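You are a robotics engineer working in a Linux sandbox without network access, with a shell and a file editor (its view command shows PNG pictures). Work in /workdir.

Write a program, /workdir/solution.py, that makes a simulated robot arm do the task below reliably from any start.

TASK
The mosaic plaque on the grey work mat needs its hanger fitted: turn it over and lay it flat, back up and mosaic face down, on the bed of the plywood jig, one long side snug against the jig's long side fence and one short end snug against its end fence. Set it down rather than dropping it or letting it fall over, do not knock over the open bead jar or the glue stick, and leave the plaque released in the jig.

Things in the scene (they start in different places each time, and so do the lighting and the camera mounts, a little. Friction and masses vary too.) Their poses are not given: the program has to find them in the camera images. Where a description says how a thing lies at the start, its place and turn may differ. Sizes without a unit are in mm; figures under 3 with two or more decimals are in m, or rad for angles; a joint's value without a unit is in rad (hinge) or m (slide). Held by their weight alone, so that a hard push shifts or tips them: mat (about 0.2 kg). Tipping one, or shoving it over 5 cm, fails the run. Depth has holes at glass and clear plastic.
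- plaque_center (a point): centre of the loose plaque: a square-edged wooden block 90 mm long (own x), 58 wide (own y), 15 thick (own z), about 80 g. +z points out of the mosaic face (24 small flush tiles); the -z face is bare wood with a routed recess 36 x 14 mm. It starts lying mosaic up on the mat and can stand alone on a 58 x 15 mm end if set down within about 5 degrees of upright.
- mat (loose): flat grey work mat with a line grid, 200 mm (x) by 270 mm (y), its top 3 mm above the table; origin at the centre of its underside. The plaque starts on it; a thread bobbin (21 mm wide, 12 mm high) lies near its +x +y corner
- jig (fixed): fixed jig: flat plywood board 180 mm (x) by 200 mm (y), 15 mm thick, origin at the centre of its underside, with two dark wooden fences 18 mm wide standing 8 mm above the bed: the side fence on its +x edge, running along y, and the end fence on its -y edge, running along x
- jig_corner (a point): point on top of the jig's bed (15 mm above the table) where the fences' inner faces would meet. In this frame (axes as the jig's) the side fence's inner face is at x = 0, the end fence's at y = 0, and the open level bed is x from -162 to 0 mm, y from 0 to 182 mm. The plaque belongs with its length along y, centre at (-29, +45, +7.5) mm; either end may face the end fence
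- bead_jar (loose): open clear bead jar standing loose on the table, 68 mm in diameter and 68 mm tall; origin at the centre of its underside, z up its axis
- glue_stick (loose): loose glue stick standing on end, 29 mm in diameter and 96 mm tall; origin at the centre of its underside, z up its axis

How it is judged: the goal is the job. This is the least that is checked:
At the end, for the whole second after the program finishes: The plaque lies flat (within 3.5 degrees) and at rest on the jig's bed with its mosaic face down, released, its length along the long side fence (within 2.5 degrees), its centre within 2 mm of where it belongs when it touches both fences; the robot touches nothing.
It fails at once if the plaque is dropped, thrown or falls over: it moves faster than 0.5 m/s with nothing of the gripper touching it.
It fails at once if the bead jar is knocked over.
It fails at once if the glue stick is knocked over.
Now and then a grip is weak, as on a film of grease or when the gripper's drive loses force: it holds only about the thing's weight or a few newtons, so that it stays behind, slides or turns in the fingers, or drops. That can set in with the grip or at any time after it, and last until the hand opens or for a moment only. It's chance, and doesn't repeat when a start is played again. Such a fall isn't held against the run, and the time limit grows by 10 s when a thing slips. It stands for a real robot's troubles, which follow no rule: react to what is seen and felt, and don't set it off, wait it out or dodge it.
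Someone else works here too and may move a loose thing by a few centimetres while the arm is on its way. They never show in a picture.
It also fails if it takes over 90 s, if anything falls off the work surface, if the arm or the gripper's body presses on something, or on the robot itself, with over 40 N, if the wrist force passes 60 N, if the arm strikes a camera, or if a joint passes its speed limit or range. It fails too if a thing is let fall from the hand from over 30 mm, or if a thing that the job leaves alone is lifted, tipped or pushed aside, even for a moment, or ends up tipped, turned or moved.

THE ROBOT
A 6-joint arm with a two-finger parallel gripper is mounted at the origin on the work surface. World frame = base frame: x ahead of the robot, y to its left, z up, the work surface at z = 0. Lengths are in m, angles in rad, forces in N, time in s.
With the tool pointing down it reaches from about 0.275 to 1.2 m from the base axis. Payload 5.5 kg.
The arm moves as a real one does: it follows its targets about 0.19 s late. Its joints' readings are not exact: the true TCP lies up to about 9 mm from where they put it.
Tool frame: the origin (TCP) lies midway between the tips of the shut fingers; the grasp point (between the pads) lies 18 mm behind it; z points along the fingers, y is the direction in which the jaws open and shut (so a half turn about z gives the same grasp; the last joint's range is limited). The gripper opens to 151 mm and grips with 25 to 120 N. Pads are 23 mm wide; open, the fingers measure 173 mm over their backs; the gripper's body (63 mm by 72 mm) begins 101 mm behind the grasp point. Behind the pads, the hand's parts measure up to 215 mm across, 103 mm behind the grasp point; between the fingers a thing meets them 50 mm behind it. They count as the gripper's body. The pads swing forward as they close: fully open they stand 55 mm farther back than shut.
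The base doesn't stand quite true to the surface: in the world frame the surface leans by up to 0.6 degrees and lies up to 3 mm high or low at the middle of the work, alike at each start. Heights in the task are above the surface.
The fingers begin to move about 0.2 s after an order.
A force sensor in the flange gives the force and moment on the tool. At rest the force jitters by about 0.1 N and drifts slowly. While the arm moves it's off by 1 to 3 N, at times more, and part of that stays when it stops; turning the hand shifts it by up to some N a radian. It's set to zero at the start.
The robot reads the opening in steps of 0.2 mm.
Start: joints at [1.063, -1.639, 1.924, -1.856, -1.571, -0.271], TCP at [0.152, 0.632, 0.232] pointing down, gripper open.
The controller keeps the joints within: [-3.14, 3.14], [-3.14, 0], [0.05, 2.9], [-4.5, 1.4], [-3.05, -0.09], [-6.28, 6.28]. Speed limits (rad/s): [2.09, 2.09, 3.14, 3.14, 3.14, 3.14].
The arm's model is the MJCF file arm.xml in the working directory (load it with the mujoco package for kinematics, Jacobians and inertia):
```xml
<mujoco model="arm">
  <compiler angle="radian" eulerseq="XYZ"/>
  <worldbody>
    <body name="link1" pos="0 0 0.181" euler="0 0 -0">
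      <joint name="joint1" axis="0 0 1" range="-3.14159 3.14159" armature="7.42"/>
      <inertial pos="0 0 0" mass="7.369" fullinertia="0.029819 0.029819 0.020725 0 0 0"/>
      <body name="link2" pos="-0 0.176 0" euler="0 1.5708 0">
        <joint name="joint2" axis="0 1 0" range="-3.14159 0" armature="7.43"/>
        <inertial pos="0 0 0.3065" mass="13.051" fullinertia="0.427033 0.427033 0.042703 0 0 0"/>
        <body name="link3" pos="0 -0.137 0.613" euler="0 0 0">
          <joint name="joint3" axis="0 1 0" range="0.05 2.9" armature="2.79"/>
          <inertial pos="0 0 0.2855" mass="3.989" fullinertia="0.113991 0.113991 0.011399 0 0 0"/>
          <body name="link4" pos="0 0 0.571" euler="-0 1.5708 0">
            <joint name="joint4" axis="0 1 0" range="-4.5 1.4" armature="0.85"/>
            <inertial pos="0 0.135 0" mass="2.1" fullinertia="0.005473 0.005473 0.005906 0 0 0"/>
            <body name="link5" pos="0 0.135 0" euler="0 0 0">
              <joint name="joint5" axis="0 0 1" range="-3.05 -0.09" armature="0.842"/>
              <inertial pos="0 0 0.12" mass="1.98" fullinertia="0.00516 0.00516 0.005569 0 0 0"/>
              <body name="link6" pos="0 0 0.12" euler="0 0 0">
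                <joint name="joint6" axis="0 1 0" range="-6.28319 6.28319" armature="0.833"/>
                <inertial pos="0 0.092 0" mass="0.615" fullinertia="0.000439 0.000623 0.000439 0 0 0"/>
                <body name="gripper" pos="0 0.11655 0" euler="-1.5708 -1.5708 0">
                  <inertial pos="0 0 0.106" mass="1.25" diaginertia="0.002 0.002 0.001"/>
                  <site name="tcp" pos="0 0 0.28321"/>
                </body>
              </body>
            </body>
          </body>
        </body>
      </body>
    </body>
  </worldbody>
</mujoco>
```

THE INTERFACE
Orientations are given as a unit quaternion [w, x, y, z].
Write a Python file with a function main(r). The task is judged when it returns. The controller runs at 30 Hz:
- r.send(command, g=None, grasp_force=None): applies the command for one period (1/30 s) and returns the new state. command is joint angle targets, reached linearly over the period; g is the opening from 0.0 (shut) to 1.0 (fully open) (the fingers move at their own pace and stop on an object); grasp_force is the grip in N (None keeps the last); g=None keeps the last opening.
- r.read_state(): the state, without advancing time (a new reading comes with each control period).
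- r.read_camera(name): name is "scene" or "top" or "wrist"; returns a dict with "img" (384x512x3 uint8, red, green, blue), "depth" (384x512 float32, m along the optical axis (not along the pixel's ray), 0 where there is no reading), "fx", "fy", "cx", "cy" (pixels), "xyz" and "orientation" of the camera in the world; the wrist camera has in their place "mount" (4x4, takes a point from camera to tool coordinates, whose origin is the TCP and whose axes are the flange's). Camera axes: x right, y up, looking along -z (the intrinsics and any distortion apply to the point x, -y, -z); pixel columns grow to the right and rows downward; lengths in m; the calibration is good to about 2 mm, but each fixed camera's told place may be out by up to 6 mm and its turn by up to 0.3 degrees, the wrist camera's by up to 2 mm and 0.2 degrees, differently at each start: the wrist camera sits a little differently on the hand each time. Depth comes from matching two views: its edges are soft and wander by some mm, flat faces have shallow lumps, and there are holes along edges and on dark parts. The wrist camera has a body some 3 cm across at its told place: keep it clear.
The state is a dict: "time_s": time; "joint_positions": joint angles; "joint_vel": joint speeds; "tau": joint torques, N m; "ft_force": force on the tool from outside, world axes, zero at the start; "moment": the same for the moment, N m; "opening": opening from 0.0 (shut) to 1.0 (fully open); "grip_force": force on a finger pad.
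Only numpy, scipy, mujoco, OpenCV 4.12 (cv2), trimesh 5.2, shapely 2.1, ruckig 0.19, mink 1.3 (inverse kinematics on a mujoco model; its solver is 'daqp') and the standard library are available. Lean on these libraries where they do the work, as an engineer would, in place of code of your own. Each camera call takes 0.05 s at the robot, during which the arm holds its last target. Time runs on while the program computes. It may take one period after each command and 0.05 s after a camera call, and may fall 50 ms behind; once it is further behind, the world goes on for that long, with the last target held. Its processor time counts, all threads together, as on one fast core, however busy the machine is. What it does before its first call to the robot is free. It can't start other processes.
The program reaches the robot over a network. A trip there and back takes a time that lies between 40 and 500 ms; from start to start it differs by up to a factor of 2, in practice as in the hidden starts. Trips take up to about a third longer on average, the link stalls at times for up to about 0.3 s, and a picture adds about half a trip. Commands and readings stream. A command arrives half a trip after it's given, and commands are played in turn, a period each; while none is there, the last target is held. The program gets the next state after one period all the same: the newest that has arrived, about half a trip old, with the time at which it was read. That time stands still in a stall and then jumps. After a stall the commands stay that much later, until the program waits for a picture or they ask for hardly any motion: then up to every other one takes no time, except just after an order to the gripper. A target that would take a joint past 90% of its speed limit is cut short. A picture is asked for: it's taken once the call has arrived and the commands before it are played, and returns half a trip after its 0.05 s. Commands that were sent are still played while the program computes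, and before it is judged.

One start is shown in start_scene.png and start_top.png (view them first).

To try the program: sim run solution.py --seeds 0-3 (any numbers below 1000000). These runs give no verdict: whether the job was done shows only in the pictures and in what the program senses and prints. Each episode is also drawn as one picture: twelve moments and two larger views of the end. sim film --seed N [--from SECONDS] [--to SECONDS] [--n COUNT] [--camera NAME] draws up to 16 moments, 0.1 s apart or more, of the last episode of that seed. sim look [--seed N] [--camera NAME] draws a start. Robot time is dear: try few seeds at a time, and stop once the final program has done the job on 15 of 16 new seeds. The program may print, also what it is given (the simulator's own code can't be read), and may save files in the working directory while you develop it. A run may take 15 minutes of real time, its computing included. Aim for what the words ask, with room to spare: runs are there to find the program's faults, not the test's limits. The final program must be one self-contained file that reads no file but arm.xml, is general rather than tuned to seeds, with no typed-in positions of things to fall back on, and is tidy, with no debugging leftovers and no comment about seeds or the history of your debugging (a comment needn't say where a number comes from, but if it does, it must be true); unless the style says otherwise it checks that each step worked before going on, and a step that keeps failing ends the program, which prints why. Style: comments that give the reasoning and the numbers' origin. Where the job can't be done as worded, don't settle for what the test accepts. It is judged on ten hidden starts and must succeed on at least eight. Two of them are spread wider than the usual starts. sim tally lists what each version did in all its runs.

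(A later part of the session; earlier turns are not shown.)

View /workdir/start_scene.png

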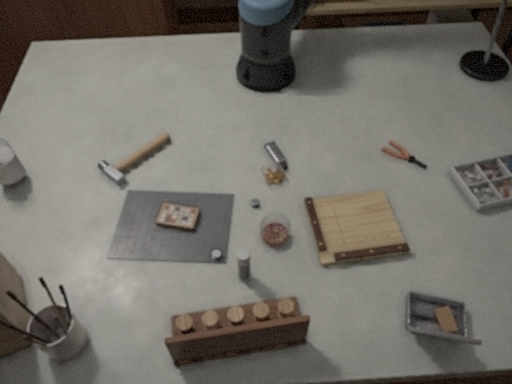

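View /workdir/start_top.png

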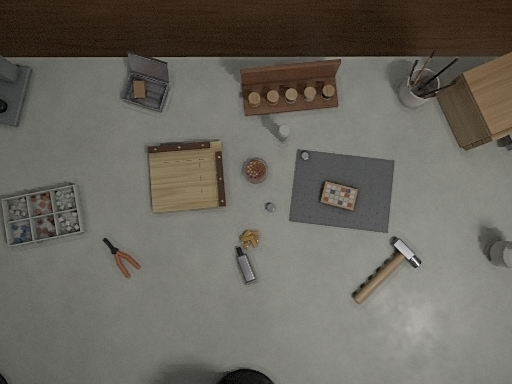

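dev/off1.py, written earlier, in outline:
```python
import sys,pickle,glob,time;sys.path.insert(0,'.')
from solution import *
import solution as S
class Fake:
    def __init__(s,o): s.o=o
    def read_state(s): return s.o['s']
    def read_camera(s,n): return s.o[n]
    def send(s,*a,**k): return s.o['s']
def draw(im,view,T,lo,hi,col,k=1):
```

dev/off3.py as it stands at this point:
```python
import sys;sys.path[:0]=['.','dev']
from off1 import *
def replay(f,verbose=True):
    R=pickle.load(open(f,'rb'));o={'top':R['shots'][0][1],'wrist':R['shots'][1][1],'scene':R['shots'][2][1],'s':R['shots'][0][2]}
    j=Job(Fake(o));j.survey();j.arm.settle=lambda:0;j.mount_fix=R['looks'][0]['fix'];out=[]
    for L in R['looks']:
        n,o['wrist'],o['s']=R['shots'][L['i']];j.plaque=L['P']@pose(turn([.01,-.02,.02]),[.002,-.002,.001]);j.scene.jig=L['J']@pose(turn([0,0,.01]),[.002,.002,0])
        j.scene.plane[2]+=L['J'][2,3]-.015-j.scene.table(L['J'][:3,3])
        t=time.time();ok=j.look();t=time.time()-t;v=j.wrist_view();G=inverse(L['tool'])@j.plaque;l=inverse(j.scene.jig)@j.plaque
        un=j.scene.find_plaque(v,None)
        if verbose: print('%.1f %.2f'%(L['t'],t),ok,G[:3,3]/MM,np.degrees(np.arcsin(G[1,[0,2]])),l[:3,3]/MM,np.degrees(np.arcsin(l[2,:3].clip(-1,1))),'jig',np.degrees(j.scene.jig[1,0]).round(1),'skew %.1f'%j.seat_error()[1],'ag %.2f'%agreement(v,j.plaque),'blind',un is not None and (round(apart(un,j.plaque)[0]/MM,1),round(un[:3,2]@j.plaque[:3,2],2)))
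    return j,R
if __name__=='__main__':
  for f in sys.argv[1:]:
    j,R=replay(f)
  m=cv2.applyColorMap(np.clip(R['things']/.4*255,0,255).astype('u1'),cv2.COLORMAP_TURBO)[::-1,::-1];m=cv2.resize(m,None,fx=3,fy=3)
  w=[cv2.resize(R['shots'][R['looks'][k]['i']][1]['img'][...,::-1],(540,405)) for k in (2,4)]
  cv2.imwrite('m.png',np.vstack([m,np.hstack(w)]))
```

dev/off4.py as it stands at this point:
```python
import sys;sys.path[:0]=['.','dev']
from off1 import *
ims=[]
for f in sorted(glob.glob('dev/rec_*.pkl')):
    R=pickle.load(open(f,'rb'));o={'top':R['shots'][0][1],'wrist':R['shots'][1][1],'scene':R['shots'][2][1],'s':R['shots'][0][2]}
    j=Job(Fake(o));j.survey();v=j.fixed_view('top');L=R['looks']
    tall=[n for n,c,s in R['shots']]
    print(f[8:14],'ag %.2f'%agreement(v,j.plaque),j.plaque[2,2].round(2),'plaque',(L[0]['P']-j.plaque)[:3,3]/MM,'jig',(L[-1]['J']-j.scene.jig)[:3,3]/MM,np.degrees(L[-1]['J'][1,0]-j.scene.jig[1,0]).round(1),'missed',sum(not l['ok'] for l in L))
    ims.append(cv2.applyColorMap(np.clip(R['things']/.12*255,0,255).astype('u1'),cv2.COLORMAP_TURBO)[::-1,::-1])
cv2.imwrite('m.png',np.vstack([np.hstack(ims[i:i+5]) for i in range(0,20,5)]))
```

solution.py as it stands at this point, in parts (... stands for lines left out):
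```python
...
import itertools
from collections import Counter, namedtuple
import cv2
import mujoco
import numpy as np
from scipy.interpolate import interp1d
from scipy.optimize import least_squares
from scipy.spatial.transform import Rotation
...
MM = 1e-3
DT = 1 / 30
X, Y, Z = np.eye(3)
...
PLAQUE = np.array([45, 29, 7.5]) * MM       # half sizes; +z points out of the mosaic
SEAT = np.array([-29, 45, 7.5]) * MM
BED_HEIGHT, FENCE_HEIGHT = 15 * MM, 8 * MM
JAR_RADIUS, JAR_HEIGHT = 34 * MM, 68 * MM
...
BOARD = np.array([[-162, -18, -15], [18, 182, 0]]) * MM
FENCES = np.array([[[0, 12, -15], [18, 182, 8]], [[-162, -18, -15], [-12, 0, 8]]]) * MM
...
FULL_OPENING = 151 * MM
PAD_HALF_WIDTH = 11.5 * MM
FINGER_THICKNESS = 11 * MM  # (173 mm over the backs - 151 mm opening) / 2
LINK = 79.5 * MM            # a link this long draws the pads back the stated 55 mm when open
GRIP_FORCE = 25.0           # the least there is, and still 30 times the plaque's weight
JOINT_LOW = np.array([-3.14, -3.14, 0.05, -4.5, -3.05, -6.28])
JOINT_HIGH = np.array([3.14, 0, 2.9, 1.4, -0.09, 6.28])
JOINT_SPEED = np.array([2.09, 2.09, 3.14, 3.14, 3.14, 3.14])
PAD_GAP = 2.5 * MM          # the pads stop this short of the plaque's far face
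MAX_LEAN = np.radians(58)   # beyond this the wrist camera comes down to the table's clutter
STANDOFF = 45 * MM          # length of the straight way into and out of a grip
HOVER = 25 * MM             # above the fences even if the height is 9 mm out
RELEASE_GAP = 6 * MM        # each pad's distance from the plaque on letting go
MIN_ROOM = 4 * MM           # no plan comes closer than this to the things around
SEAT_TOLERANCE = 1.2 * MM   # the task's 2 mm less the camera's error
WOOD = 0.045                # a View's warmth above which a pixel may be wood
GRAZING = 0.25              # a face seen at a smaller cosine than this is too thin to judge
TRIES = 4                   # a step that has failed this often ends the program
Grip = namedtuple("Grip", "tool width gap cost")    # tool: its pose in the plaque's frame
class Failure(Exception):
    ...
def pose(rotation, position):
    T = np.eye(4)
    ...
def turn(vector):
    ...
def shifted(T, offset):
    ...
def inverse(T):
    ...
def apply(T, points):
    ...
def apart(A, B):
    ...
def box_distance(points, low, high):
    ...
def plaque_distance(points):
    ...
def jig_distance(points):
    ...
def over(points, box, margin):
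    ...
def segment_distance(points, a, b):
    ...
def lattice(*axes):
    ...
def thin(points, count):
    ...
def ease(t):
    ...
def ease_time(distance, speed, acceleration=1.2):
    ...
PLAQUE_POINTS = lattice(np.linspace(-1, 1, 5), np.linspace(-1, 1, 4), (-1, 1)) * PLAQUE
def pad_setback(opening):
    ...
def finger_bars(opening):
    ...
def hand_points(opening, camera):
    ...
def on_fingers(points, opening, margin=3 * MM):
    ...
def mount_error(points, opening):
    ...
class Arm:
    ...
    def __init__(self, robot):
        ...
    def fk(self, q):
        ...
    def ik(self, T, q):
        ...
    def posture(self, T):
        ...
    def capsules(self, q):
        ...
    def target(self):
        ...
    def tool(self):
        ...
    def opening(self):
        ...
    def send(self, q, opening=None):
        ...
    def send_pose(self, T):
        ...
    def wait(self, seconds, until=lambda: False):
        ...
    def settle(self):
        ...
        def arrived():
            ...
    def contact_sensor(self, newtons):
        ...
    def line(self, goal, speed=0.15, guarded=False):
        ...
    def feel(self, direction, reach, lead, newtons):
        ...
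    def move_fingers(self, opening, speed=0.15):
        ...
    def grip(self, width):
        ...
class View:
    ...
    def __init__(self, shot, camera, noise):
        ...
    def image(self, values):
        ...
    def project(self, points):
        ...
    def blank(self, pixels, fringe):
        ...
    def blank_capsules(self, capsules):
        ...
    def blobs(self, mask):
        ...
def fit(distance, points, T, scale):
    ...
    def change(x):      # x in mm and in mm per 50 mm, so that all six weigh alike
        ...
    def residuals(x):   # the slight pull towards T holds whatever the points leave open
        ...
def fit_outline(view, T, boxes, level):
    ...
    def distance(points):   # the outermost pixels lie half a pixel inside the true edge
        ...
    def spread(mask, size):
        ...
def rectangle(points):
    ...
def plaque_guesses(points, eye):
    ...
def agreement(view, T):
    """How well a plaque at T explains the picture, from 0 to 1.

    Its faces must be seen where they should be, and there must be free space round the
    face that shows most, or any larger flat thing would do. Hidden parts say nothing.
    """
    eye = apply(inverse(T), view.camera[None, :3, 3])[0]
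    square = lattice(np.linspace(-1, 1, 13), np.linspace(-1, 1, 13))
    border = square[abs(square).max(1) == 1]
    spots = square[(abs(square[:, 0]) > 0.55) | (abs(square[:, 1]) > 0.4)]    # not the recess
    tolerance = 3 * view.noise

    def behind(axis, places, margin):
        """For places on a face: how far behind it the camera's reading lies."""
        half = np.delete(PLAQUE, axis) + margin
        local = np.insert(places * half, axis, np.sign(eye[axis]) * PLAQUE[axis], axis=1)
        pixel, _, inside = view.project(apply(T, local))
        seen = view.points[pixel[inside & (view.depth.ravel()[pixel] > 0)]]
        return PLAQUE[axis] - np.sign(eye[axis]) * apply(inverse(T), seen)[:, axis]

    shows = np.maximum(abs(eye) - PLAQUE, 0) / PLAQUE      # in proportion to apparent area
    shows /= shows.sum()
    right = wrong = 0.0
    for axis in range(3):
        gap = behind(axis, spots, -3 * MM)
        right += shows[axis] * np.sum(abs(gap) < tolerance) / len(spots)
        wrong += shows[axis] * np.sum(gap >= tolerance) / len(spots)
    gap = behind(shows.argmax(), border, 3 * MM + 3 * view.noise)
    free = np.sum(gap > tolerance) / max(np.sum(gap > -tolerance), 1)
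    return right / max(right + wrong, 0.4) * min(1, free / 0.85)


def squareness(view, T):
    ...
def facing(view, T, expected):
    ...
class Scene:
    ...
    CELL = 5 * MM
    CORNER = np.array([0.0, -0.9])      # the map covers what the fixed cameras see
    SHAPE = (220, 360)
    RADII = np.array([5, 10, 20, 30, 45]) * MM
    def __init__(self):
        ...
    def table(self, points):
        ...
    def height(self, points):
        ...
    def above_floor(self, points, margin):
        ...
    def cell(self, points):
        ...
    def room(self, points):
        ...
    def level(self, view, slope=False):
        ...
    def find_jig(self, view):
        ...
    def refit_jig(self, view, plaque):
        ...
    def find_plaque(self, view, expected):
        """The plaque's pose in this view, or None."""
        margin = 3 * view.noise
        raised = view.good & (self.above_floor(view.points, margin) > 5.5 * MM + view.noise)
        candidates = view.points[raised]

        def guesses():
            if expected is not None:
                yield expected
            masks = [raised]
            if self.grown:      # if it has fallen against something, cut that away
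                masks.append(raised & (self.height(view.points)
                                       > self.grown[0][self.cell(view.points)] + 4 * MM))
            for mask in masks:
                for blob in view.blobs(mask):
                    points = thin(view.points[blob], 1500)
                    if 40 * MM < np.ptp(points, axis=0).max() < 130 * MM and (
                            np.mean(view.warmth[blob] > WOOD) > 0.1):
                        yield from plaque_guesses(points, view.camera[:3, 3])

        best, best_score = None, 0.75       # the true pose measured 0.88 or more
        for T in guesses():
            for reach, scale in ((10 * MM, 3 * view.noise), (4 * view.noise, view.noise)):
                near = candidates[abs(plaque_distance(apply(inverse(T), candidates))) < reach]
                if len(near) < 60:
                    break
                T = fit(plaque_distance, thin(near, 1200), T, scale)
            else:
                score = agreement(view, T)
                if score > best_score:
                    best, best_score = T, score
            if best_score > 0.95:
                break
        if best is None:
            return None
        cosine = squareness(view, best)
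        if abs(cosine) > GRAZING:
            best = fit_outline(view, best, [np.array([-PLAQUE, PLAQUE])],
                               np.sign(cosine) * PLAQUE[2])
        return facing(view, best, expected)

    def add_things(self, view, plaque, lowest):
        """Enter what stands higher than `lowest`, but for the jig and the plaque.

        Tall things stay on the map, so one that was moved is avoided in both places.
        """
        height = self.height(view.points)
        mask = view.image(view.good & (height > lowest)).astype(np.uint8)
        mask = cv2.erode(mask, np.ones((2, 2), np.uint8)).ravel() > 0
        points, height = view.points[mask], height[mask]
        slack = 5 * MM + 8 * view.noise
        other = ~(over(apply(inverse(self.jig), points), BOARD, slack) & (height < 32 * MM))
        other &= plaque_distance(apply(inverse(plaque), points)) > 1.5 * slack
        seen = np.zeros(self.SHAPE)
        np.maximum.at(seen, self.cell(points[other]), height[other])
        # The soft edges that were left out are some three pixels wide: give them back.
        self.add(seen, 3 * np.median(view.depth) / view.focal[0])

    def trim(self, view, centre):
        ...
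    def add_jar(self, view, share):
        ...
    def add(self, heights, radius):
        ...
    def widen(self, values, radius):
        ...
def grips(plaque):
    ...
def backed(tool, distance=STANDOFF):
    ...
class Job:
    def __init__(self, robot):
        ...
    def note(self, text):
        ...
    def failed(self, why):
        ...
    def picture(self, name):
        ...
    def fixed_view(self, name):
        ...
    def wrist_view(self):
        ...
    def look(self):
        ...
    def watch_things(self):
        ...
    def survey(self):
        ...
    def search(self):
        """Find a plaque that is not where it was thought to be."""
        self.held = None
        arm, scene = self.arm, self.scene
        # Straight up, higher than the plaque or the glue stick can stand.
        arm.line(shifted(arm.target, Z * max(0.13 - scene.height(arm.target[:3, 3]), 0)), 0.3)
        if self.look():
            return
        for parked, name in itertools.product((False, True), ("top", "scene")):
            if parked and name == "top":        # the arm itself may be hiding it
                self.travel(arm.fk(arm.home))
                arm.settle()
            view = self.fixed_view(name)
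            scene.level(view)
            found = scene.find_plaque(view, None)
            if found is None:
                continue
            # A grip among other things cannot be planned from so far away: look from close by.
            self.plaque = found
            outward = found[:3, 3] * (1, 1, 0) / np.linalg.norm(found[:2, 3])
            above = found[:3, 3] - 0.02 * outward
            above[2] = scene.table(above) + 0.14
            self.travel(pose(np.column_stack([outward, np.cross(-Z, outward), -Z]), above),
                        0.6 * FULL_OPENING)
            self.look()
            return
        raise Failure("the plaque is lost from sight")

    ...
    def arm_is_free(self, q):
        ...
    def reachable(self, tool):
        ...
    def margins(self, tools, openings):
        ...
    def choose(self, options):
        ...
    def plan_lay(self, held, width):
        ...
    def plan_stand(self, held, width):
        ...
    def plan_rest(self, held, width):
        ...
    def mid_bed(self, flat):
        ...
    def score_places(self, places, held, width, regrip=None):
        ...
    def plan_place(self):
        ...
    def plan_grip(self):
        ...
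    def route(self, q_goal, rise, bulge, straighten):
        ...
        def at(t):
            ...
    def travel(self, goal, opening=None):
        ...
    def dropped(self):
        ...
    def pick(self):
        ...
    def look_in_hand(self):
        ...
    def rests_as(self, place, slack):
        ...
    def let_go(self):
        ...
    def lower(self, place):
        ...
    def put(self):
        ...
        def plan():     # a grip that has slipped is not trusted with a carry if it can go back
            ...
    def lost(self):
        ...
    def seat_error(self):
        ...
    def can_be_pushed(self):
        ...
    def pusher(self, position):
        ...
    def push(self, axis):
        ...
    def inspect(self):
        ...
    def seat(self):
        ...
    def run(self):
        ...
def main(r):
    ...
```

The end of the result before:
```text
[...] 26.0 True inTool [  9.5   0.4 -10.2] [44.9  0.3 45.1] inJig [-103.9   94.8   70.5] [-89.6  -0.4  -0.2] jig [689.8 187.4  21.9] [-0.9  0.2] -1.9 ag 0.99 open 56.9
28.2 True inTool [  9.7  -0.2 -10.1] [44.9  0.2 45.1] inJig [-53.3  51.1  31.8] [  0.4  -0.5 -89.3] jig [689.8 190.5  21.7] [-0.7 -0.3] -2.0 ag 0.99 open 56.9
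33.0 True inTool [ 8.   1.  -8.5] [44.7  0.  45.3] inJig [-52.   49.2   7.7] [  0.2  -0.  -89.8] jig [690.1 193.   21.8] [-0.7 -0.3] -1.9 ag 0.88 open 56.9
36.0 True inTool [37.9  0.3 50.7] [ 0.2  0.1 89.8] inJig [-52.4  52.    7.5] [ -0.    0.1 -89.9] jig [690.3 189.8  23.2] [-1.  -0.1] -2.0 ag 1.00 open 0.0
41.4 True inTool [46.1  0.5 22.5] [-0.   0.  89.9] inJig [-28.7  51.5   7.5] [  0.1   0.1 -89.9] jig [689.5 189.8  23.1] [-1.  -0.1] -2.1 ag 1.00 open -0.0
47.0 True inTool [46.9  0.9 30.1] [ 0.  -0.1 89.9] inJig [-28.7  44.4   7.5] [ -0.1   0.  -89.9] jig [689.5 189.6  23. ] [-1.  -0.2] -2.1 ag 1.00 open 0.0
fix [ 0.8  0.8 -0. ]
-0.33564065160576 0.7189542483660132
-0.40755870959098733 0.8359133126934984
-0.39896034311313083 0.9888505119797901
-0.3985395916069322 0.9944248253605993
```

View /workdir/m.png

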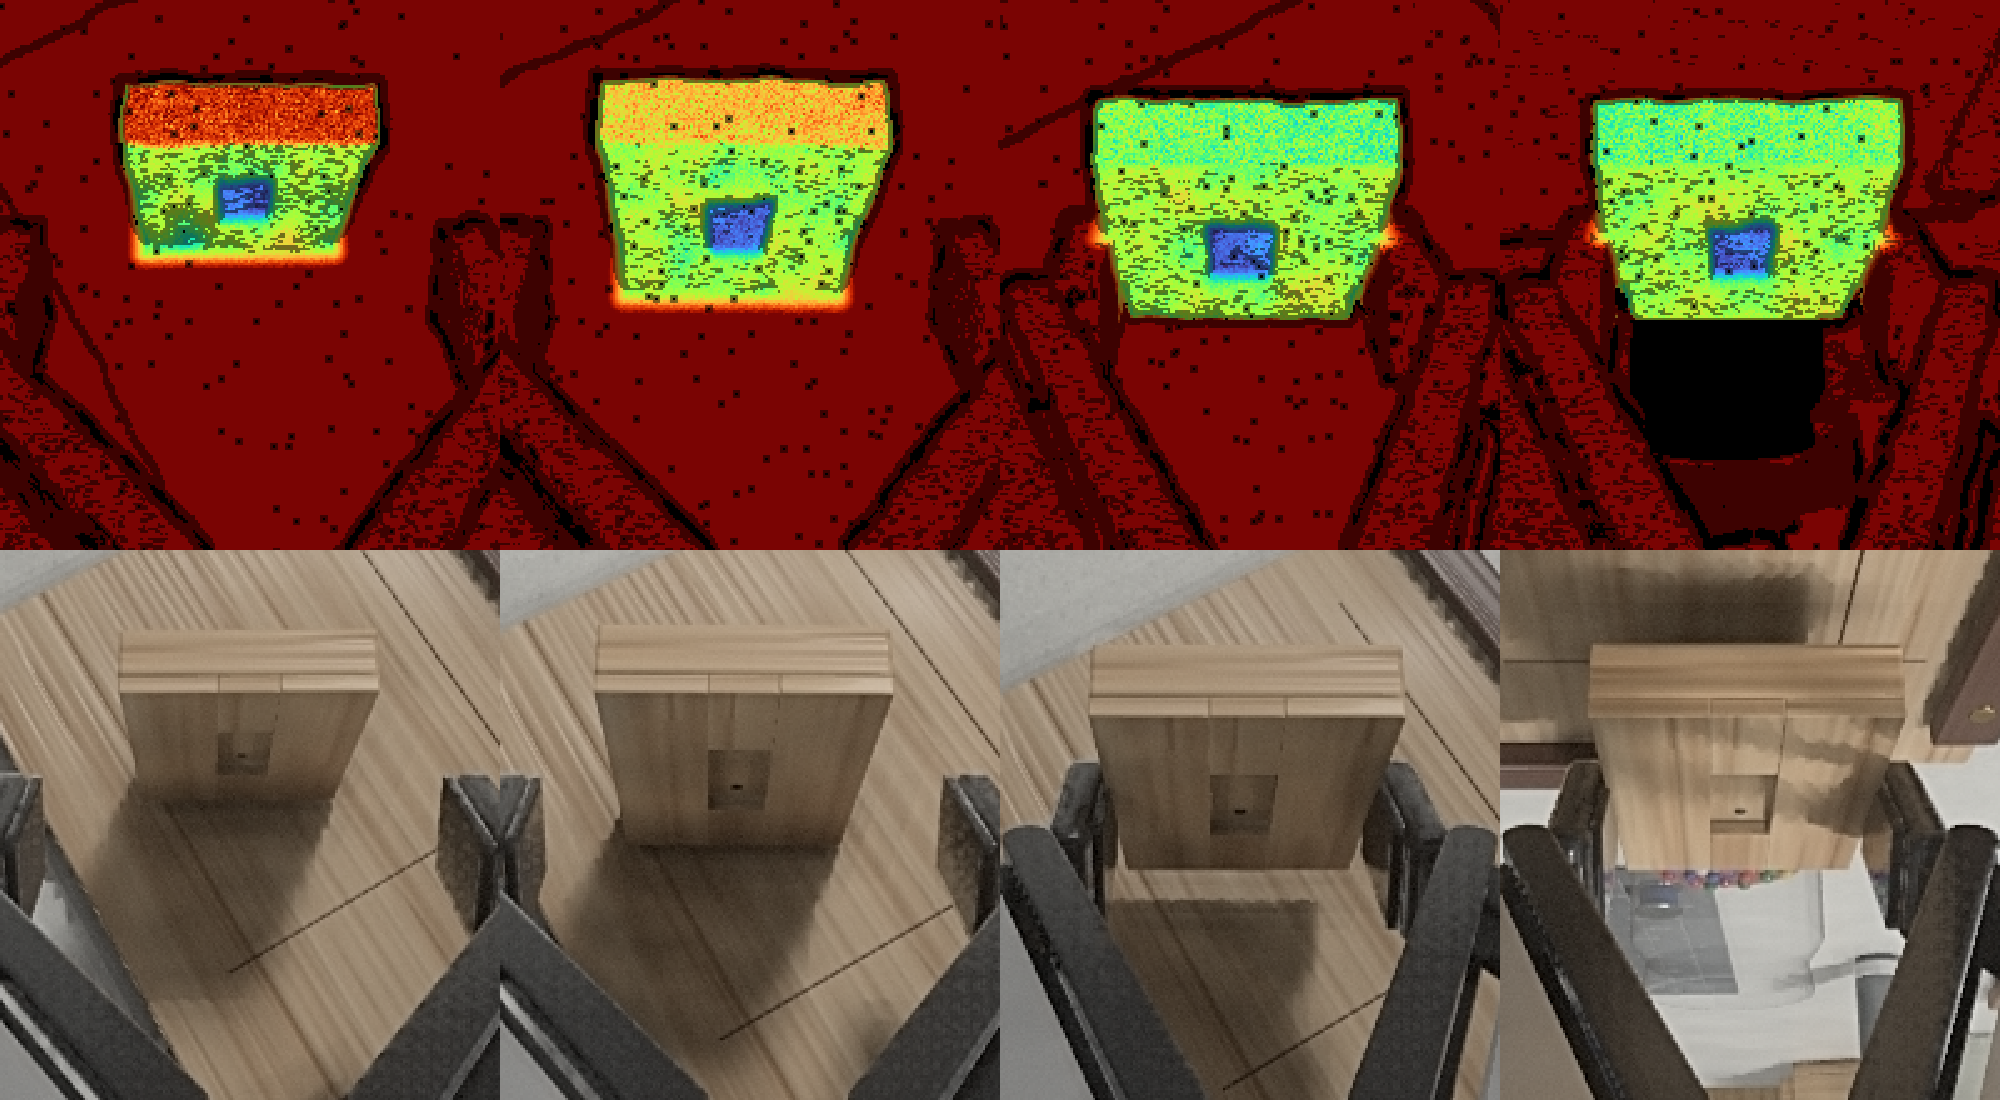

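```bash
cd /workdir; cp solution.py dev/v_prev.py; python - <<'E'
s=open('solution.py').read()
def rep(a,b):
    global s
    assert s.count(a)==1,(s.count(a),a);s=s.replace(a,b)
def between(a,b,new):
    global s
    i=s.index(a);j=s.index(b,i);s=s[:i]+new+s[j:]
rep("def behind(axis, places, margin):","def behind(axis, places, margin, usable):")
rep("pixel[inside & (view.depth.ravel()[pixel] > 0)]]\n        return PLAQUE","pixel[inside & usable[pixel]]]\n        return PLAQUE")
rep("behind(axis, spots, -3 * MM)","behind(axis, spots, -3 * MM, view.good)")
rep("3 * MM + 3 * view.noise)\n    free","3 * MM + 3 * view.noise, view.depth.ravel() > 0)\n    free")
rep("max(right + wrong, 0.4)","max(right + wrong, 0.3)")
between("        best, best_score = None, 0.75","        return facing(view, best, expected)",'''        def onto_surfaces(T, reach, scale):
            near = candidates[abs(plaque_distance(apply(inverse(T), candidates))) < reach]
            return fit(plaque_distance, thin(near, 1200), T, scale) if len(near) > 60 else T

        best, best_score = None, 0.75       # the true pose measured 0.85 or more
        for T in guesses():
            T = onto_surfaces(T, 10 * MM, 3 * view.noise)
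            cosine = squareness(view, T)
            if abs(cosine) > GRAZING:
                T = fit_outline(view, T, [np.array([-PLAQUE, PLAQUE])], np.sign(cosine) * PLAQUE[2])
            # The surfaces have the last word: seen aslant, an outline is off by millimetres.
            T = onto_surfaces(T, 4 * MM + 2 * view.noise, view.noise)
            score = agreement(view, T)
            # The rack's wooden boards look much like it, but they are on the map.
            if score > best_score and self.things[self.cell(T[:3, 3])] < 35 * MM:
                best, best_score = T, score
            if best_score > 0.95:
                break
''')
rep("        return facing(view, best, expected)","        return None if best is None else facing(view, best, expected)")
rep("""            self.look()
            return
        raise""","""            if self.look() or abs(found[2, 2]) < 0.7:   # from above, a standing one hardly shows
                return
        raise""")
open('solution.py','w').write(s)
E
cat > dev/reg.py <<'E'
import sys;sys.path[:0]=['.','dev']
from off1 import *
def one(f):
    R=pickle.load(open(f,'rb'));o={'top':R['shots'][0][1],'wrist':R['shots'][1][1],'scene':R['shots'][2][1],'s':R['shots'][0][2]}
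    j=Job(Fake(o));j.survey();out=[('top',f,0,agreement(j.fixed_view('top'),j.plaque))];j.arm.settle=lambda:0;j.mount_fix=R['looks'][0]['fix'];rng=np.random.default_rng(0)
    for L in R['looks']:
        n,o['wrist'],o['s']=R['shots'][L['i']];j.plaque=L['P']@pose(turn(rng.normal(0,.02,3)),rng.normal(0,.0025,3));j.scene.jig=L['J'].copy()
        j.scene.plane[2]+=L['J'][2,3]-.015-j.scene.table(L['J'][:3,3])
        ok=j.look();v=j.wrist_view();un=j.scene.find_plaque(v,None);l=inverse(L['P'])@j.plaque
        out.append(('w',f,L['t'],agreement(v,j.plaque),L['ok'],ok,l[:3,3]/MM,np.degrees(np.arccos(min(abs(l[0,0]),1))),l[2,2],None if un is None else (apart(un,j.plaque)[0]/MM,un[:3,2]@j.plaque[:3,2]),(inverse(j.scene.jig)@j.plaque)[:3,3]/MM))
        k=L['i']+1
        if k<len(R['shots']) and R['shots'][k][0]!='wrist':
            n,o[n],o['s']=R['shots'][k][0],R['shots'][k][1],R['shots'][k][2];v=j.fixed_view(n);pl=j.scene.plane.copy();J=j.scene.jig.copy();j.scene.level(v);P=j.scene.find_plaque(v,None);j.scene.plane=pl;j.scene.jig=J
            if ok: out.append(('f',f,L['t'],None if P is None else apart(P,j.plaque)[0]/MM))
    return out
if __name__=='__main__':
    from multiprocessing import Pool
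    A=sum(Pool(4).map(one,sorted(glob.glob('dev/rec_*.pkl'))),[])
    print('top',np.sort([a[3] for a in A if a[0]=='top'])[:5]*100)
    W=[a for a in A if a[0]=='w'];print(len(W),'looks; ag',np.sort([a[3] for a in W if a[5]])[:8]*100)
    print('spread',np.std([a[6] for a in W if a[4] and a[5]],0)*10,np.mean([a[7] for a in W if a[4] and a[5]]))
    for a in W:
        if not a[5] or not a[4] or abs(a[6]).max()>1.6 or a[7]>1.5 or a[8]<.9 or a[9] is None or a[9][0]>2 or a[9][1]<.9 or '466557' in a[1]: print(a[1][8:14],'%.1f %.2f'%a[2:4],a[4],a[5],a[6],'%.1f %.1f'%a[7:9],a[9] and np.array(a[9]),a[10])
    F=[a[3] for a in A if a[0]=='f'];print('fixed',len(F),'none',sum(x is None for x in F),'wrong',[(a[1],a[2],a[3]) for a in A if a[0]=='f' and a[3] and a[3]>30])
E
OMP_NUM_THREADS=1 python dev/reg.py
```

```text
top [86.8 89.8 89.8 89.9 91.1]
288 looks; ag [83.3 90.3 97.5 97.6 97.7 97.7 98.1 98.2]
spread [ 7.5 11.3  0.4] 0.719528511868906
454136 21.0 0.99 True True [ 0.5 -1.8 -0. ] 0.0 1.0 [0. 1.] [-62.9  94.   44.9]
454136 23.2 1.00 True True [ 0.6 -1.8  0. ] 0.7 1.0 [0. 1.] [-62.4  93.7  44.4]
457231 5.8 1.00 True True [ 0.1  0.5 -0.1] 2.2 1.0 [0. 1.] [ 38.7 452.5  -3.6]
457231 12.8 1.00 True True [ 0.3 -1.7  0. ] 1.3 1.0 [0. 1.] [-63.3  97.   45. ]
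457231 19.1 1.00 True True [0.6 0.6 0.1] 2.2 1.0 [0. 1.] [-64.7  94.2  44.8]
457231 38.7 0.99 True True [ 0.3 -0.5  0.1] 2.3 1.0 [0. 1.] [-28.3  43.8   7.5]
458264 5.0 1.00 True True [-0.  -1.7  0. ] 0.5 1.0 [0.1 1. ] [  40.2 -426.4   -2.1]
458264 12.5 0.99 True True [-0.6  0.1  0. ] 1.6 1.0 [0. 1.] [-71.6  93.1  67.9]
458264 15.0 0.99 True True [-0.9 -1.6  0. ] 3.1 -1.0 [1.9 1. ] [-63.3  95.3  44.7]
458264 17.0 0.99 True True [-0.5 -2.6  0. ] 0.3 -1.0 [0.1 1. ] [-61.5  94.6  44.9]
458264 22.2 0.99 True True [-0.6 -2.1  0. ] 0.1 1.0 [0. 1.] [-66.2  93.5  44.7]
464121 18.9 0.98 True True [-0.4  2.5  0.1] 0.2 1.0 [0. 1.] [-61.7  93.2  44.8]
464121 20.9 0.99 True True [-0.4 -2.2 -0. ] 0.5 1.0 [0. 1.] [-66.   93.4  44.6]
464121 25.7 0.04 False False [-3.  -0.   1.6] 1.6 1.0 None [-65.1  95.8  65.2]
464121 27.2 0.06 False False [ 1.7 -3.  -1.7] 0.7 1.0 None [-68.8  93.3  68.9]
464121 29.5 0.99 True True [-1.2  0.1  0. ] 2.0 1.0 [0. 1.] [-54.7  63.6   7.4]
464121 31.4 1.00 True True [ 1.1  0.8 -0.1] 0.6 1.0 [2.8 1. ] [-55.2  61.1   7.5]
464614 6.1 0.98 True True [ 0.5 -0.4  0. ] 1.9 1.0 [0. 1.] [ 111.7 -277.4   -6.3]
464614 14.5 1.00 True True [0.7 1.9 0. ] 0.7 1.0 [0. 1.] [-73.1  92.9  70.6]
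464614 17.3 0.99 True True [ 0.3 -2.5  0. ] 1.7 1.0 [0. 1.] [-62.8  95.3  44.1]
464614 21.3 1.00 True True [0.3 2.4 0. ] 0.1 1.0 [2.4 1. ] [-66.6  96.4  44.2]
464614 32.6 0.99 True True [ 0.5 -1.1  0.1] 2.0 1.0 [0. 1.] [-53.6  52.3   7.4]
464614 38.3 1.00 True True [-1.7 -0.8 -0. ] 0.1 1.0 [0. 1.] [-54.   48.5   7.4]
466557 4.8 1.00 True True [-0.1 -1.4  0. ] 0.3 1.0 [0. 1.] [-134.9 -318.7   -6.7]
466557 6.8 0.99 True True [ 0.4 -1.1 -0. ] 0.0 1.0 [0. 1.] [-135.3 -318.1   -6.6]
466557 9.6 1.00 True True [ 0.6 -0.6 -0. ] 2.6 1.0 [0.1 1. ] [-136.  -318.2   18.3]
466557 13.0 1.00 True True [ 1.4  0.  -0. ] 0.7 1.0 [0. 1.] [-112.5   94.9   67.2]
466557 17.6 1.00 True True [1.1 1.6 0. ] 0.4 1.0 [0.6 1. ] [-106.7   95.5   43.8]
466557 21.0 0.83 True True [-3.7  1.5  0. ] 0.1 1.0 [0.5 1. ] [-105.8   95.5   45.5]
466557 23.1 0.90 True True [-1.  -0.6  0. ] 0.0 1.0 [1.1 1. ] [-104.3   93.9   44.9]
466557 26.0 1.00 True True [0.6 0.  0. ] 0.6 1.0 [0. 1.] [-104.1   94.8   69.9]
466557 28.2 1.00 True True [ 0.6 -1.6 -0. ] 0.6 1.0 [0. 1.] [-51.7  50.5  31.8]
466557 33.0 1.00 True True [-1.8 -0.2  0. ] 0.8 1.0 [0. 1.] [-51.8  51.    7.6]
466557 36.0 1.00 True True [0.1 0.7 0.1] 0.1 1.0 [0. 1.] [-53.1  51.9   7.5]
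466557 41.4 1.00 True True [-0.5 -0.8  0. ] 0.6 1.0 [1.1 1. ] [-27.9  52.    7.5]
466557 47.0 1.00 True True [ 0.2 -0.3  0.1] 0.8 1.0 [0. 1.] [-28.5  44.1   7.4]
467245 9.8 1.00 True True [ 0.8  1.8 -0. ] 0.6 1.0 [0. 1.] [-185.1 -447.2   23.7]
467245 16.3 1.00 True True [-0.   0.4  0.1] 2.1 1.0 [0. 1.] [-65.2  95.9  44.9]
467245 20.6 1.00 True True [ 0.6  2.3 -0. ] 1.1 1.0 [0. 1.] [-66.2  93.6  45.1]
467245 22.5 0.99 True True [ 0.5 -1.8  0.1] 0.1 1.0 [0. 1.] [-62.3  92.6  44.5]
467245 24.8 1.00 True True [0.2 0.2 0.1] 3.2 1.0 [0. 1.] [-63.8  96.6  69.3]
467245 31.1 1.00 True True [ 0.7 -0.2  0.1] 2.8 1.0 [0. 1.] [-52.4  53.1   7.4]
467565 19.5 1.00 True True [-0.2  1.6  0.1] 0.1 1.0 [0. 1.] [-63.   93.4  45.1]
468126 10.6 1.00 True True [ 0.4 -0.9  0. ] 1.6 1.0 [0. 1.] [145.4 562.6  17.2]
468126 16.8 1.00 True True [-0.6  0.7  0. ] 2.7 1.0 [1.1 1. ] [-65.2  91.6  45. ]
468126 44.1 1.00 True True [-1. -1.  0.] 1.5 1.0 [0. 1.] [-27.8  45.9   7.4]
468624 4.7 1.00 True True [ 0.1  1.2 -0. ] 1.7 1.0 [0. 1.] [  84.  -312.4   -8.5]
468624 16.4 0.99 True True [0.2 0.4 0. ] 2.3 1.0 [0. 1.] [-65.5  94.3  44.1]
474880 14.8 1.00 True True [-0.3 -0.8 -0. ] 2.0 1.0 [0. 1.] [-65.9  97.2  44.8]
474880 18.9 0.99 True True [-0.   4.6  0. ] 0.0 1.0 [0. 1.] [-61.3  93.4  45.3]
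474880 21.1 1.00 True True [0.  3.1 0.1] 0.4 1.0 [0.1 1. ] [-63.1  93.5  44.8]
474880 26.2 0.99 True True [ 0.3 -1.3  0.1] 2.0 1.0 [0.1 1. ] [-51.8  52.4  32. ]
474880 35.3 1.00 True True [-2. -0.  0.] 0.1 1.0 [0. 1.] [-50.7  52.7   7.5]
476865 6.1 1.00 True True [ 0.1 -0.9  0. ] 1.7 1.0 [2.6 1. ] [ 25.  520.6  -5.5]
476865 8.2 1.00 True True [-0.8 -0.2 -0. ] 2.4 1.0 [0.1 1. ] [ 25.8 521.2  19.3]
476865 16.2 1.00 True True [-0.8  0.   0. ] 2.3 1.0 [0.1 1. ] [-65.4  95.4  43.5]
476865 23.0 1.00 True True [-1. -1.  0.] 1.7 1.0 [0.6 1. ] [-64.5  93.8  44.4]
476865 25.2 0.98 True True [-0.6  0.3  0. ] 1.6 1.0 [0. 1.] [-62.5  95.8  68.8]
476865 28.3 0.02 False False [-3.  -0.   1.6] 1.6 1.0 None [-62.9  97.4  64. ]
476865 42.5 0.98 True True [ 1.7 -0.9  0. ] 0.8 1.0 [0.2 1. ] [-27.7  42.5   7.4]
477864 7.0 1.00 True True [ 0.1 -1.   0. ] 0.4 1.0 [2.1 1. ] [-93.  464.   -6.5]
477864 10.5 0.98 True True [-0.4  0.6 -0. ] 3.0 1.0 [0. 1.] [-94.6 464.9  18.5]
477864 20.2 1.00 True True [ 0.2 -1.9  0. ] 0.3 1.0 [0.1 1. ] [-63.9  94.5  45. ]
477864 25.2 1.00 True True [-0.1  1.   0. ] 1.7 1.0 [0. 1.] [-66.2  93.5  69.7]
481647 21.4 0.99 True True [ 0.9 -1.8  0.1] 1.2 1.0 [0. 1.] [-61.6  92.3  43.8]
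481647 25.1 0.99 True True [1.  1.9 0. ] 0.4 1.0 [0. 1.] [-56.5  47.6  30.2]
481647 27.7 0.98 True True [-0.9 -0.7  0. ] 1.6 1.0 [0. 1.] [-51.8  53.4   7.5]
481647 40.9 0.98 True True [ 1.2 -0.2 -0. ] 1.7 1.0 [0. 1.] [-28.4  43.2   7.5]
488402 19.6 1.00 True True [ 0.6 -2.   0.1] 0.0 1.0 [2. 1.] [-61.7  94.8  44.9]
488402 24.6 1.00 True True [ 1.  -2.1  0.1] 0.1 1.0 [0.2 1. ] [-61.   95.8  66.2]
489211 8.1 1.00 True True [-0.1  0.2 -0. ] 1.9 1.0 [0. 1.] [   4.  -511.6   -3.5]
489211 17.1 1.00 True True [-0.2 -1.5 -0. ] 2.0 1.0 [0.4 1. ] [-66.2  95.4  45.1]
489211 21.8 1.00 True True [-0.2  2.9  0. ] 0.4 1.0 [0.4 1. ] [-61.1  94.1  45. ]
489211 45.5 0.98 True True [1.  0.9 0. ] 0.1 1.0 [2.2 1. ] [-27.7  45.7   7.5]
490810 7.9 1.00 True True [0.7 1.7 0. ] 0.1 1.0 [0. 1.] [-202.8  435.6   -4.5]
490810 11.3 0.97 True True [-0.1 -0.7  0. ] 1.8 1.0 [0.1 1. ] [-205.1  437.    -4.1]
490810 18.2 1.00 True True [-1.8  1.1  0. ] 0.4 1.0 [0. 1.] [-202.8  437.5   20.1]
490810 22.9 1.00 True True [-1.8  1.6 -0.1] 0.2 1.0 [0. 1.] [-59.8  76.5  73.9]
490810 35.6 0.99 True True [ 1.2 -1.5  0. ] 2.3 1.0 [1.7 1. ] [-67.   96.1  43.8]
490810 39.6 1.00 True True [ 0.5 -0.1 -0. ] 0.2 1.0 [2.7 1. ] [-64.6  96.2  44.5]
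490810 44.9 1.00 True True [ 0.9 -1.8  0. ] 0.4 1.0 [0. 1.] [-52.2  58.   33.9]
490810 51.5 0.99 True True [-1.8 -0.7  0.1] 0.1 1.0 [0. 1.] [-54.4  49.2   7.4]
490810 61.8 0.99 True True [-1.1  0.5 -0. ] 2.0 1.0 [0.3 1. ] [-28.1  43.1   7.4]
491473 12.2 0.00 False False [ 3.4 -1.7  0.9] 1.2 1.0 None [-196.2 -302.1   21.3]
491473 22.4 1.00 True True [-0.5 -1.7  0. ] 1.0 1.0 [0. 1.] [-200.7 -159.5   20.7]
491473 34.5 1.00 True True [ 0.1 -1.8 -0. ] 1.3 1.0 [0. 1.] [-65.1  94.6  44.6]
491473 38.9 1.00 True True [-1.2 -0.4  0. ] 2.2 1.0 [0. 1.] [-54.4  45.1  31.4]
493967 17.1 0.99 True True [ 0.1 -1.7 -0. ] 0.6 1.0 [0. 1.] [-63.9  94.   43.9]
493967 21.7 1.00 True True [0.4 0.3 0.1] 1.8 1.0 [0. 1.] [-65.   94.4  44.5]
494394 11.3 1.00 True True [1.  1.7 0. ] 0.7 1.0 [0.8 1. ] [-72.   98.9  69.8]
494394 14.2 1.00 True True [ 0.6  1.6 -0.1] 0.3 1.0 [0. 1.] [-66.2  97.8  44.3]
494394 18.8 1.00 True True [ 0.5 -2.4  0. ] 0.4 1.0 [0. 1.] [-61.7  91.1  44.8]
494394 23.6 0.99 True True [ 0.2 -0.9  0.1] 2.1 1.0 [0. 1.] [-61.9  92.3  69.2]
495309 5.3 0.99 True True [-0.1 -1.8  0. ] 0.3 1.0 [0. 1.] [-58.9 529.7  -5.5]
495309 28.4 1.00 True True [-0.7  1.8  0. ] 0.4 1.0 [0. 1.] [-62.   94.1  44.3]
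495309 30.2 1.00 True True [-0.4  0.4  0.1] 2.2 1.0 [0. 1.] [-63.3  92.9  44.4]
495309 40.9 0.99 True True [-1.2 -0.7  0. ] 3.9 1.0 [2. 1.] [-64.2  93.   68.2]
fixed 98 none 54 wrong [('dev/rec_454136.pkl', 28.125, np.float64(604.4279633140694)), ('dev/rec_458264.pkl', 17.0083, np.float64(199.56383151987026)), ('dev/rec_467565.pkl', 10.6667, np.float64(459.8496355685486)), ('dev/rec_467565.pkl', 24.0667, np.float64(327.9269401700368)), ('dev/rec_474880.pkl', 12.075, np.float64(209.01084397238617)), ('dev/rec_474880.pkl', 18.9333, np.float64(601.6918850632064)), ('dev/rec_476865.pkl', 20.9167, np.float64(261.6275535807244)), ('dev/rec_490810.pkl', 37.9833, np.float64(266.187817277069)), ('dev/rec_490810.pkl', 44.9333, np.float64(247.03292745908004)), ('dev/rec_491473.pkl', 25.275, np.float64(336.12108017124336)), ('dev/rec_494394.pkl', 3.8, np.float64(262.2806222495493)), ('dev/rec_494394.pkl', 11.2917, np.float64(303.38024064977606)), ('dev/rec_494394.pkl', 18.8417, np.float64(367.169717423611)), ('dev/rec_495309.pkl', 20.9667, np.float64(336.08786468001676))]
```

```bash
cd /workdir; python - <<'E'
s=open('solution.py').read()
def rep(a,b):
    global s
    assert s.count(a)==1,(s.count(a),a);s=s.replace(a,b)
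def between(a,b,new):
    global s
    i=s.index(a);j=s.index(b,i);s=s[:i]+new+s[j:]
between("        def onto_surfaces(","    def add_things(",'''        best, best_score = None, 0.75       # the true pose measured 0.8 or more
        for guess in guesses():
            T = guess
            for reach, scale in ((10 * MM, 3 * view.noise), (4 * view.noise, view.noise)):
                near = candidates[abs(plaque_distance(apply(inverse(T), candidates))) < reach]
                if len(near) < 60:
                    break
                T = fit(plaque_distance, thin(near, 1200), T, scale)
            else:
                score = agreement(view, T)
                if score > best_score and (guess is expected or self.could_be_plaque(T)):
                    best, best_score = T, score
            if best_score > 0.95:
                break
        if best is None:
            return None
        cosine = squareness(view, best)
        if abs(cosine) > GRAZING:
            moved = fit_outline(view, best, [np.array([-PLAQUE, PLAQUE])],
                                np.sign(cosine) * PLAQUE[2])
            if abs(cosine) < 0.6:
                # Seen aslant, the outline is millimetres out along the line of sight; but then
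                # a narrow face shows, and has already fixed that direction.
                sight = apply(inverse(best), view.camera[None, :3, 3])[0]
                along = best[:3, np.argmax(abs(sight[:2]))]
                moved = shifted(moved, -along * (along @ (moved - best)[:3, 3]))
            best = moved
        return facing(view, best, expected)

    def could_be_plaque(self, T):
        """Rule out look-alikes: parts of the jig, and things that are already on the map."""
        points = apply(T, PLAQUE_POINTS * 0.8)
        mapped = self.things[self.cell(points)] > self.height(points).max() - 8 * MM
        return mapped.mean() < 0.25 and self.above_floor(points, -8 * MM).min() > -5 * MM

''')
open('solution.py','w').write(s)
E
OMP_NUM_THREADS=1 python dev/reg.py
```

```text
top [88.1 88.3 89.2 89.4 89.4]
288 looks; ag [69.1 90.3 97.6 97.7 98.2 98.2 98.2 98.2]
spread [2.9 3.1 0.2] 0.09659695708562317
458264 15.0 1.00 True True [ 0.1 -1.3  0. ] 1.8 -1.0 [0. 1.] [-63.6  95.2  45.7]
458264 17.0 1.00 True True [ 0.1 -0.1 -0. ] 0.1 -1.0 [0. 1.] [-64.1  94.6  45.4]
464121 25.7 0.04 False False [-3.  -0.   1.6] 1.6 1.0 None [-65.1  95.8  65.2]
464121 27.2 0.06 False False [ 1.7 -3.  -1.7] 0.7 1.0 None [-68.8  93.3  68.9]
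466557 4.8 1.00 True True [ 0. -0.  0.] 0.0 1.0 [0. 1.] [-136.3 -318.6   -6.7]
466557 6.8 0.99 True True [ 0. -0.  0.] 0.0 1.0 [0. 1.] [-136.3 -318.5   -6.6]
466557 9.6 0.99 True True [-0.  0. -0.] 0.0 1.0 [0. 1.] [-136.6 -318.8   18.3]
466557 13.0 0.99 True True [ 0. -0. -0.] 0.0 1.0 [0. 1.] [-112.4   94.9   68.6]
466557 17.6 0.99 True True [-0.  -0.   0.1] 0.1 1.0 [0. 1.] [-105.3   94.7   44.9]
466557 21.0 0.69 True True [-3.8  0.   0. ] 0.0 1.0 None [-104.6   94.8   45.5]
466557 23.1 0.90 True True [-1.6  0.  -0. ] 0.0 1.0 [0. 1.] [-104.8   94.2   45.5]
466557 26.0 1.00 True True [ 0.6 -0.  -0. ] 0.0 1.0 [0. 1.] [-104.    94.8   69.9]
466557 28.2 1.00 True True [ 0.6 -0.   0. ] 0.0 1.0 [0.2 1. ] [-53.3  50.5  31.8]
466557 33.0 1.00 True True [-1.7  1.5 -0. ] 0.1 -1.0 [0. 1.] [-53.5  50.9   7.6]
466557 36.0 1.00 True True [-0. -0.  0.] 0.0 1.0 [0. 1.] [-52.4  52.    7.5]
466557 41.4 1.00 True True [ 0. -0. -0.] 0.1 1.0 [0. 1.] [-28.7  51.5   7.5]
466557 47.0 1.00 True True [-0. -0. -0.] 0.0 1.0 [0. 1.] [-28.7  44.3   7.5]
474880 4.6 1.00 True True [-0.1 -1.9  0. ] 0.4 1.0 [0. 1.] [ -78.8 -445.1   -7.9]
474880 14.8 1.00 True True [ 0.2  0.4 -0. ] 2.4 1.0 [0. 1.] [-64.7  96.9  45.2]
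474880 18.9 1.00 True True [0.2 2.2 0. ] 0.3 1.0 [0.2 1. ] [-63.6  94.1  45.5]
474880 21.1 1.00 True True [0.6 2.  0. ] 0.9 1.0 [0.2 1. ] [-64.2  93.7  45.4]
474880 26.2 0.99 True True [ 0.5 -1.9  0. ] 0.3 1.0 [0.6 1. ] [-51.2  52.1  32. ]
474880 29.4 1.00 True True [ 0.2 -0.9  0.1] 1.8 1.0 [0. 1.] [-50.2  53.    7.4]
476865 28.3 0.02 False False [-3.  -0.   1.6] 1.6 1.0 None [-62.9  97.4  64. ]
491473 12.2 0.00 False False [ 3.4 -1.7  0.9] 1.2 1.0 None [-196.2 -302.1   21.3]
494394 3.8 0.99 True True [-0. -0.  0.] 0.0 1.0 None [106.7 548.3  -6.4]
494394 6.0 0.99 True True [-0.  0.  0.] 0.0 1.0 None [107.  549.2  -6.4]
fixed 98 none 65 wrong [('dev/rec_466557.pkl', 28.2167, np.float64(721.2449951578498)), ('dev/rec_467245.pkl', 13.625, np.float64(838.8255407358242)), ('dev/rec_494394.pkl', 3.8, np.float64(765.4593297656654)), ('dev/rec_494394.pkl', 18.8417, np.float64(368.96272946801764))]
```

```bash
cd /workdir; cat > dev/a8.py <<'E'
import sys;sys.path[:0]=['.','dev']
from off1 import *
import solution as S
_a=S.agreement;LOG=[]
def a(v,T): r=_a(v,T);LOG.append((r,T.copy()));return r
S.agreement=a
O=[(f,pickle.load(open(f,'rb'))) for f in sorted(glob.glob('dev/rec_*.pkl'))]
for f,R in O:
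    o={'top':R['shots'][0][1],'wrist':R['shots'][1][1],'scene':R['shots'][2][1],'s':R['shots'][0][2]}
    LOG.clear();j=Job(Fake(o));j.survey();print(f[8:14],apart(j.plaque,R['looks'][0]['P'])[0].round(3),[(round(r,2).item(),(T[:3,3]/MM).round().tolist(),round(abs(T[2,2]),1).item()) for r,T in LOG if r>.5])
E
python dev/a8.py
```

```text
454136 0.008 [(0.72, [862.0, -493.0, 54.0], 0.1), (0.57, [866.0, -476.0, 41.0], 0.0), (0.94, [552.0, -263.0, 9.0], 1.0)]
457231 0.018 [(0.62, [853.0, -492.0, 44.0], 0.1), (0.62, [853.0, 279.0, 13.0], 1.0), (0.93, [538.0, 239.0, 11.0], 1.0)]
458264 0.008 [(0.73, [897.0, 257.0, 51.0], 0.4), (0.7, [862.0, -489.0, 51.0], 0.1), (0.99, [612.0, -209.0, 11.0], 1.0)]
464121 0.012 [(0.94, [609.0, 217.0, 11.0], 1.0)]
464614 0.014 [(0.78, [867.0, -484.0, 48.0], 0.1), (0.96, [592.0, -234.0, 12.0], 1.0)]
466557 0.006 [(0.74, [865.0, -490.0, 52.0], 0.2), (0.97, [528.0, -119.0, 13.0], 1.0)]
467245 0.012 [(0.91, [473.0, -282.0, 3.0], 1.0), (0.63, [345.0, 383.0, -39.0], 0.3)]
467565 0.007 [(0.84, [873.0, -483.0, 53.0], 0.1), (0.94, [602.0, 154.0, 15.0], 1.0)]
468126 0.009 [(0.72, [864.0, -500.0, 49.0], 0.0), (0.59, [854.0, 281.0, 6.0], 1.0), (0.94, [576.0, 222.0, 8.0], 1.0)]
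468624 0.01 [(0.63, [871.0, -488.0, 63.0], 0.0), (0.5, [857.0, -499.0, 58.0], 0.0), (0.9, [610.0, -175.0, 16.0], 1.0), (0.58, [317.0, 362.0, -5.0], 0.9)]
474880 0.008 [(0.95, [616.0, -195.0, 13.0], 1.0)]
476865 0.016 [(0.85, [872.0, -478.0, 46.0], 0.1), (0.92, [535.0, 144.0, 5.0], 1.0)]
477864 0.008 [(0.92, [500.0, 220.0, 9.0], 1.0)]
481647 0.004 [(0.8, [902.0, 255.0, 56.0], 0.4), (0.69, [870.0, -487.0, 65.0], 0.0), (0.69, [855.0, -501.0, 63.0], 0.0), (0.9, [573.0, -257.0, 16.0], 1.0), (0.54, [369.0, 292.0, -28.0], 0.4)]
487436 0.01 [(0.68, [858.0, -497.0, 51.0], 0.0), (0.95, [454.0, -157.0, 9.0], 1.0)]
488402 0.014 [(0.69, [867.0, -482.0, 68.0], 0.0), (0.69, [851.0, -492.0, 64.0], 0.0), (0.93, [487.0, 65.0, 18.0], 1.0), (0.7, [382.0, 284.0, -25.0], 0.4)]
489211 0.005 [(0.58, [852.0, 265.0, 15.0], 1.0), (0.67, [866.0, -490.0, 61.0], 0.0), (0.51, [850.0, -502.0, 55.0], 0.0), (0.89, [472.0, -296.0, 13.0], 1.0)]
490810 0.012 [(0.71, [904.0, 268.0, 49.0], 0.4), (0.58, [866.0, -486.0, 37.0], 0.0), (0.97, [438.0, 247.0, 8.0], 1.0)]
491473 0.008 [(0.54, [855.0, -498.0, 72.0], 0.0), (0.77, [861.0, 271.0, 8.0], 0.9), (0.91, [480.0, -264.0, 15.0], 1.0)]
493967 0.008 [(0.55, [857.0, -495.0, 48.0], 0.0), (0.5, [850.0, 278.0, 10.0], 1.0), (0.88, [522.0, -293.0, 11.0], 1.0)]
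494394 0.775 [(0.96, [865.0, -488.0, 49.0], 0.1)]
495309 0.018 [(0.55, [898.0, 269.0, 46.0], 0.4), (0.65, [867.0, -484.0, 53.0], 0.0), (0.95, [554.0, 181.0, 6.0], 1.0)]
```

```bash
cd /workdir; cat > dev/a9.py <<'E'
import sys;sys.path[:0]=['.','dev']
from off3 import *
import inspect,solution as S
src=inspect.getsource(S.agreement).replace("        wrong += shows","        print('  ',axis,shows[axis].round(2),len(gap),np.percentile(gap if len(gap) else [0],[5,25,50,75,95])/MM)\n        wrong += shows").replace("    return right /","    print('  free',free,np.sort(gap/MM).round());return right /")
exec(src,S.__dict__)
R=pickle.load(open('dev/rec_466557.pkl','rb'))
for L in R['looks'][5:7]:
    n,c,s=R['shots'][L['i']];v=View(c,L['tool']@shifted(c['mount'],L['fix']),.6*MM);print(S.agreement(v,L['P']@pose(np.eye(3),[-.0037 if L['t']<22 else -.0015,0,0])))
E
python dev/a9.py
```

```text
   0 0.29 126 [-1.1 -0.4 -0.1  0.3  0.9]
   1 0.0 28 [1.1 1.4 1.8 2.1 2.3]
   2 0.71 73 [-0.8 -0.4 -0.   0.2  0.7]
  free 0.5869565217391305 [-2. -2. -2. -1. -1. -1. -1. -1. -1. -1. -1. -1. -1.  2.  2.  2.  2.  2.  2.  2.  2.  2.  2.  3.  4.  4.  6.  7.  9.  9. 12. 12. 15. 15. 18. 19. 22. 22. 25. 26. 30. 30. 34. 35. 39. 39.]
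0.6905370843989771
   0 0.24 133 [-1.  -0.6 -0.2  0.2  0.7]
   1 0.0 48 [1.1 1.6 1.8 2.2 2.4]
   2 0.76 110 [-0.7 -0.2  0.   0.2  0.7]
  free 0.7441860465116279 [-2. -2. -2. -2. -2. -2. -2. -2. -1. -1. -1. -1. -1.  1.  2.  2.  2.  2.  3.  3.  3.  3.  3.  3.  3.  4.  5.  8.  8. 11. 12. 15. 15. 18. 19. 23. 24. 28. 29. 32. 38. 39. 44. 45. 51. 51.]
0.8755129958960328
```

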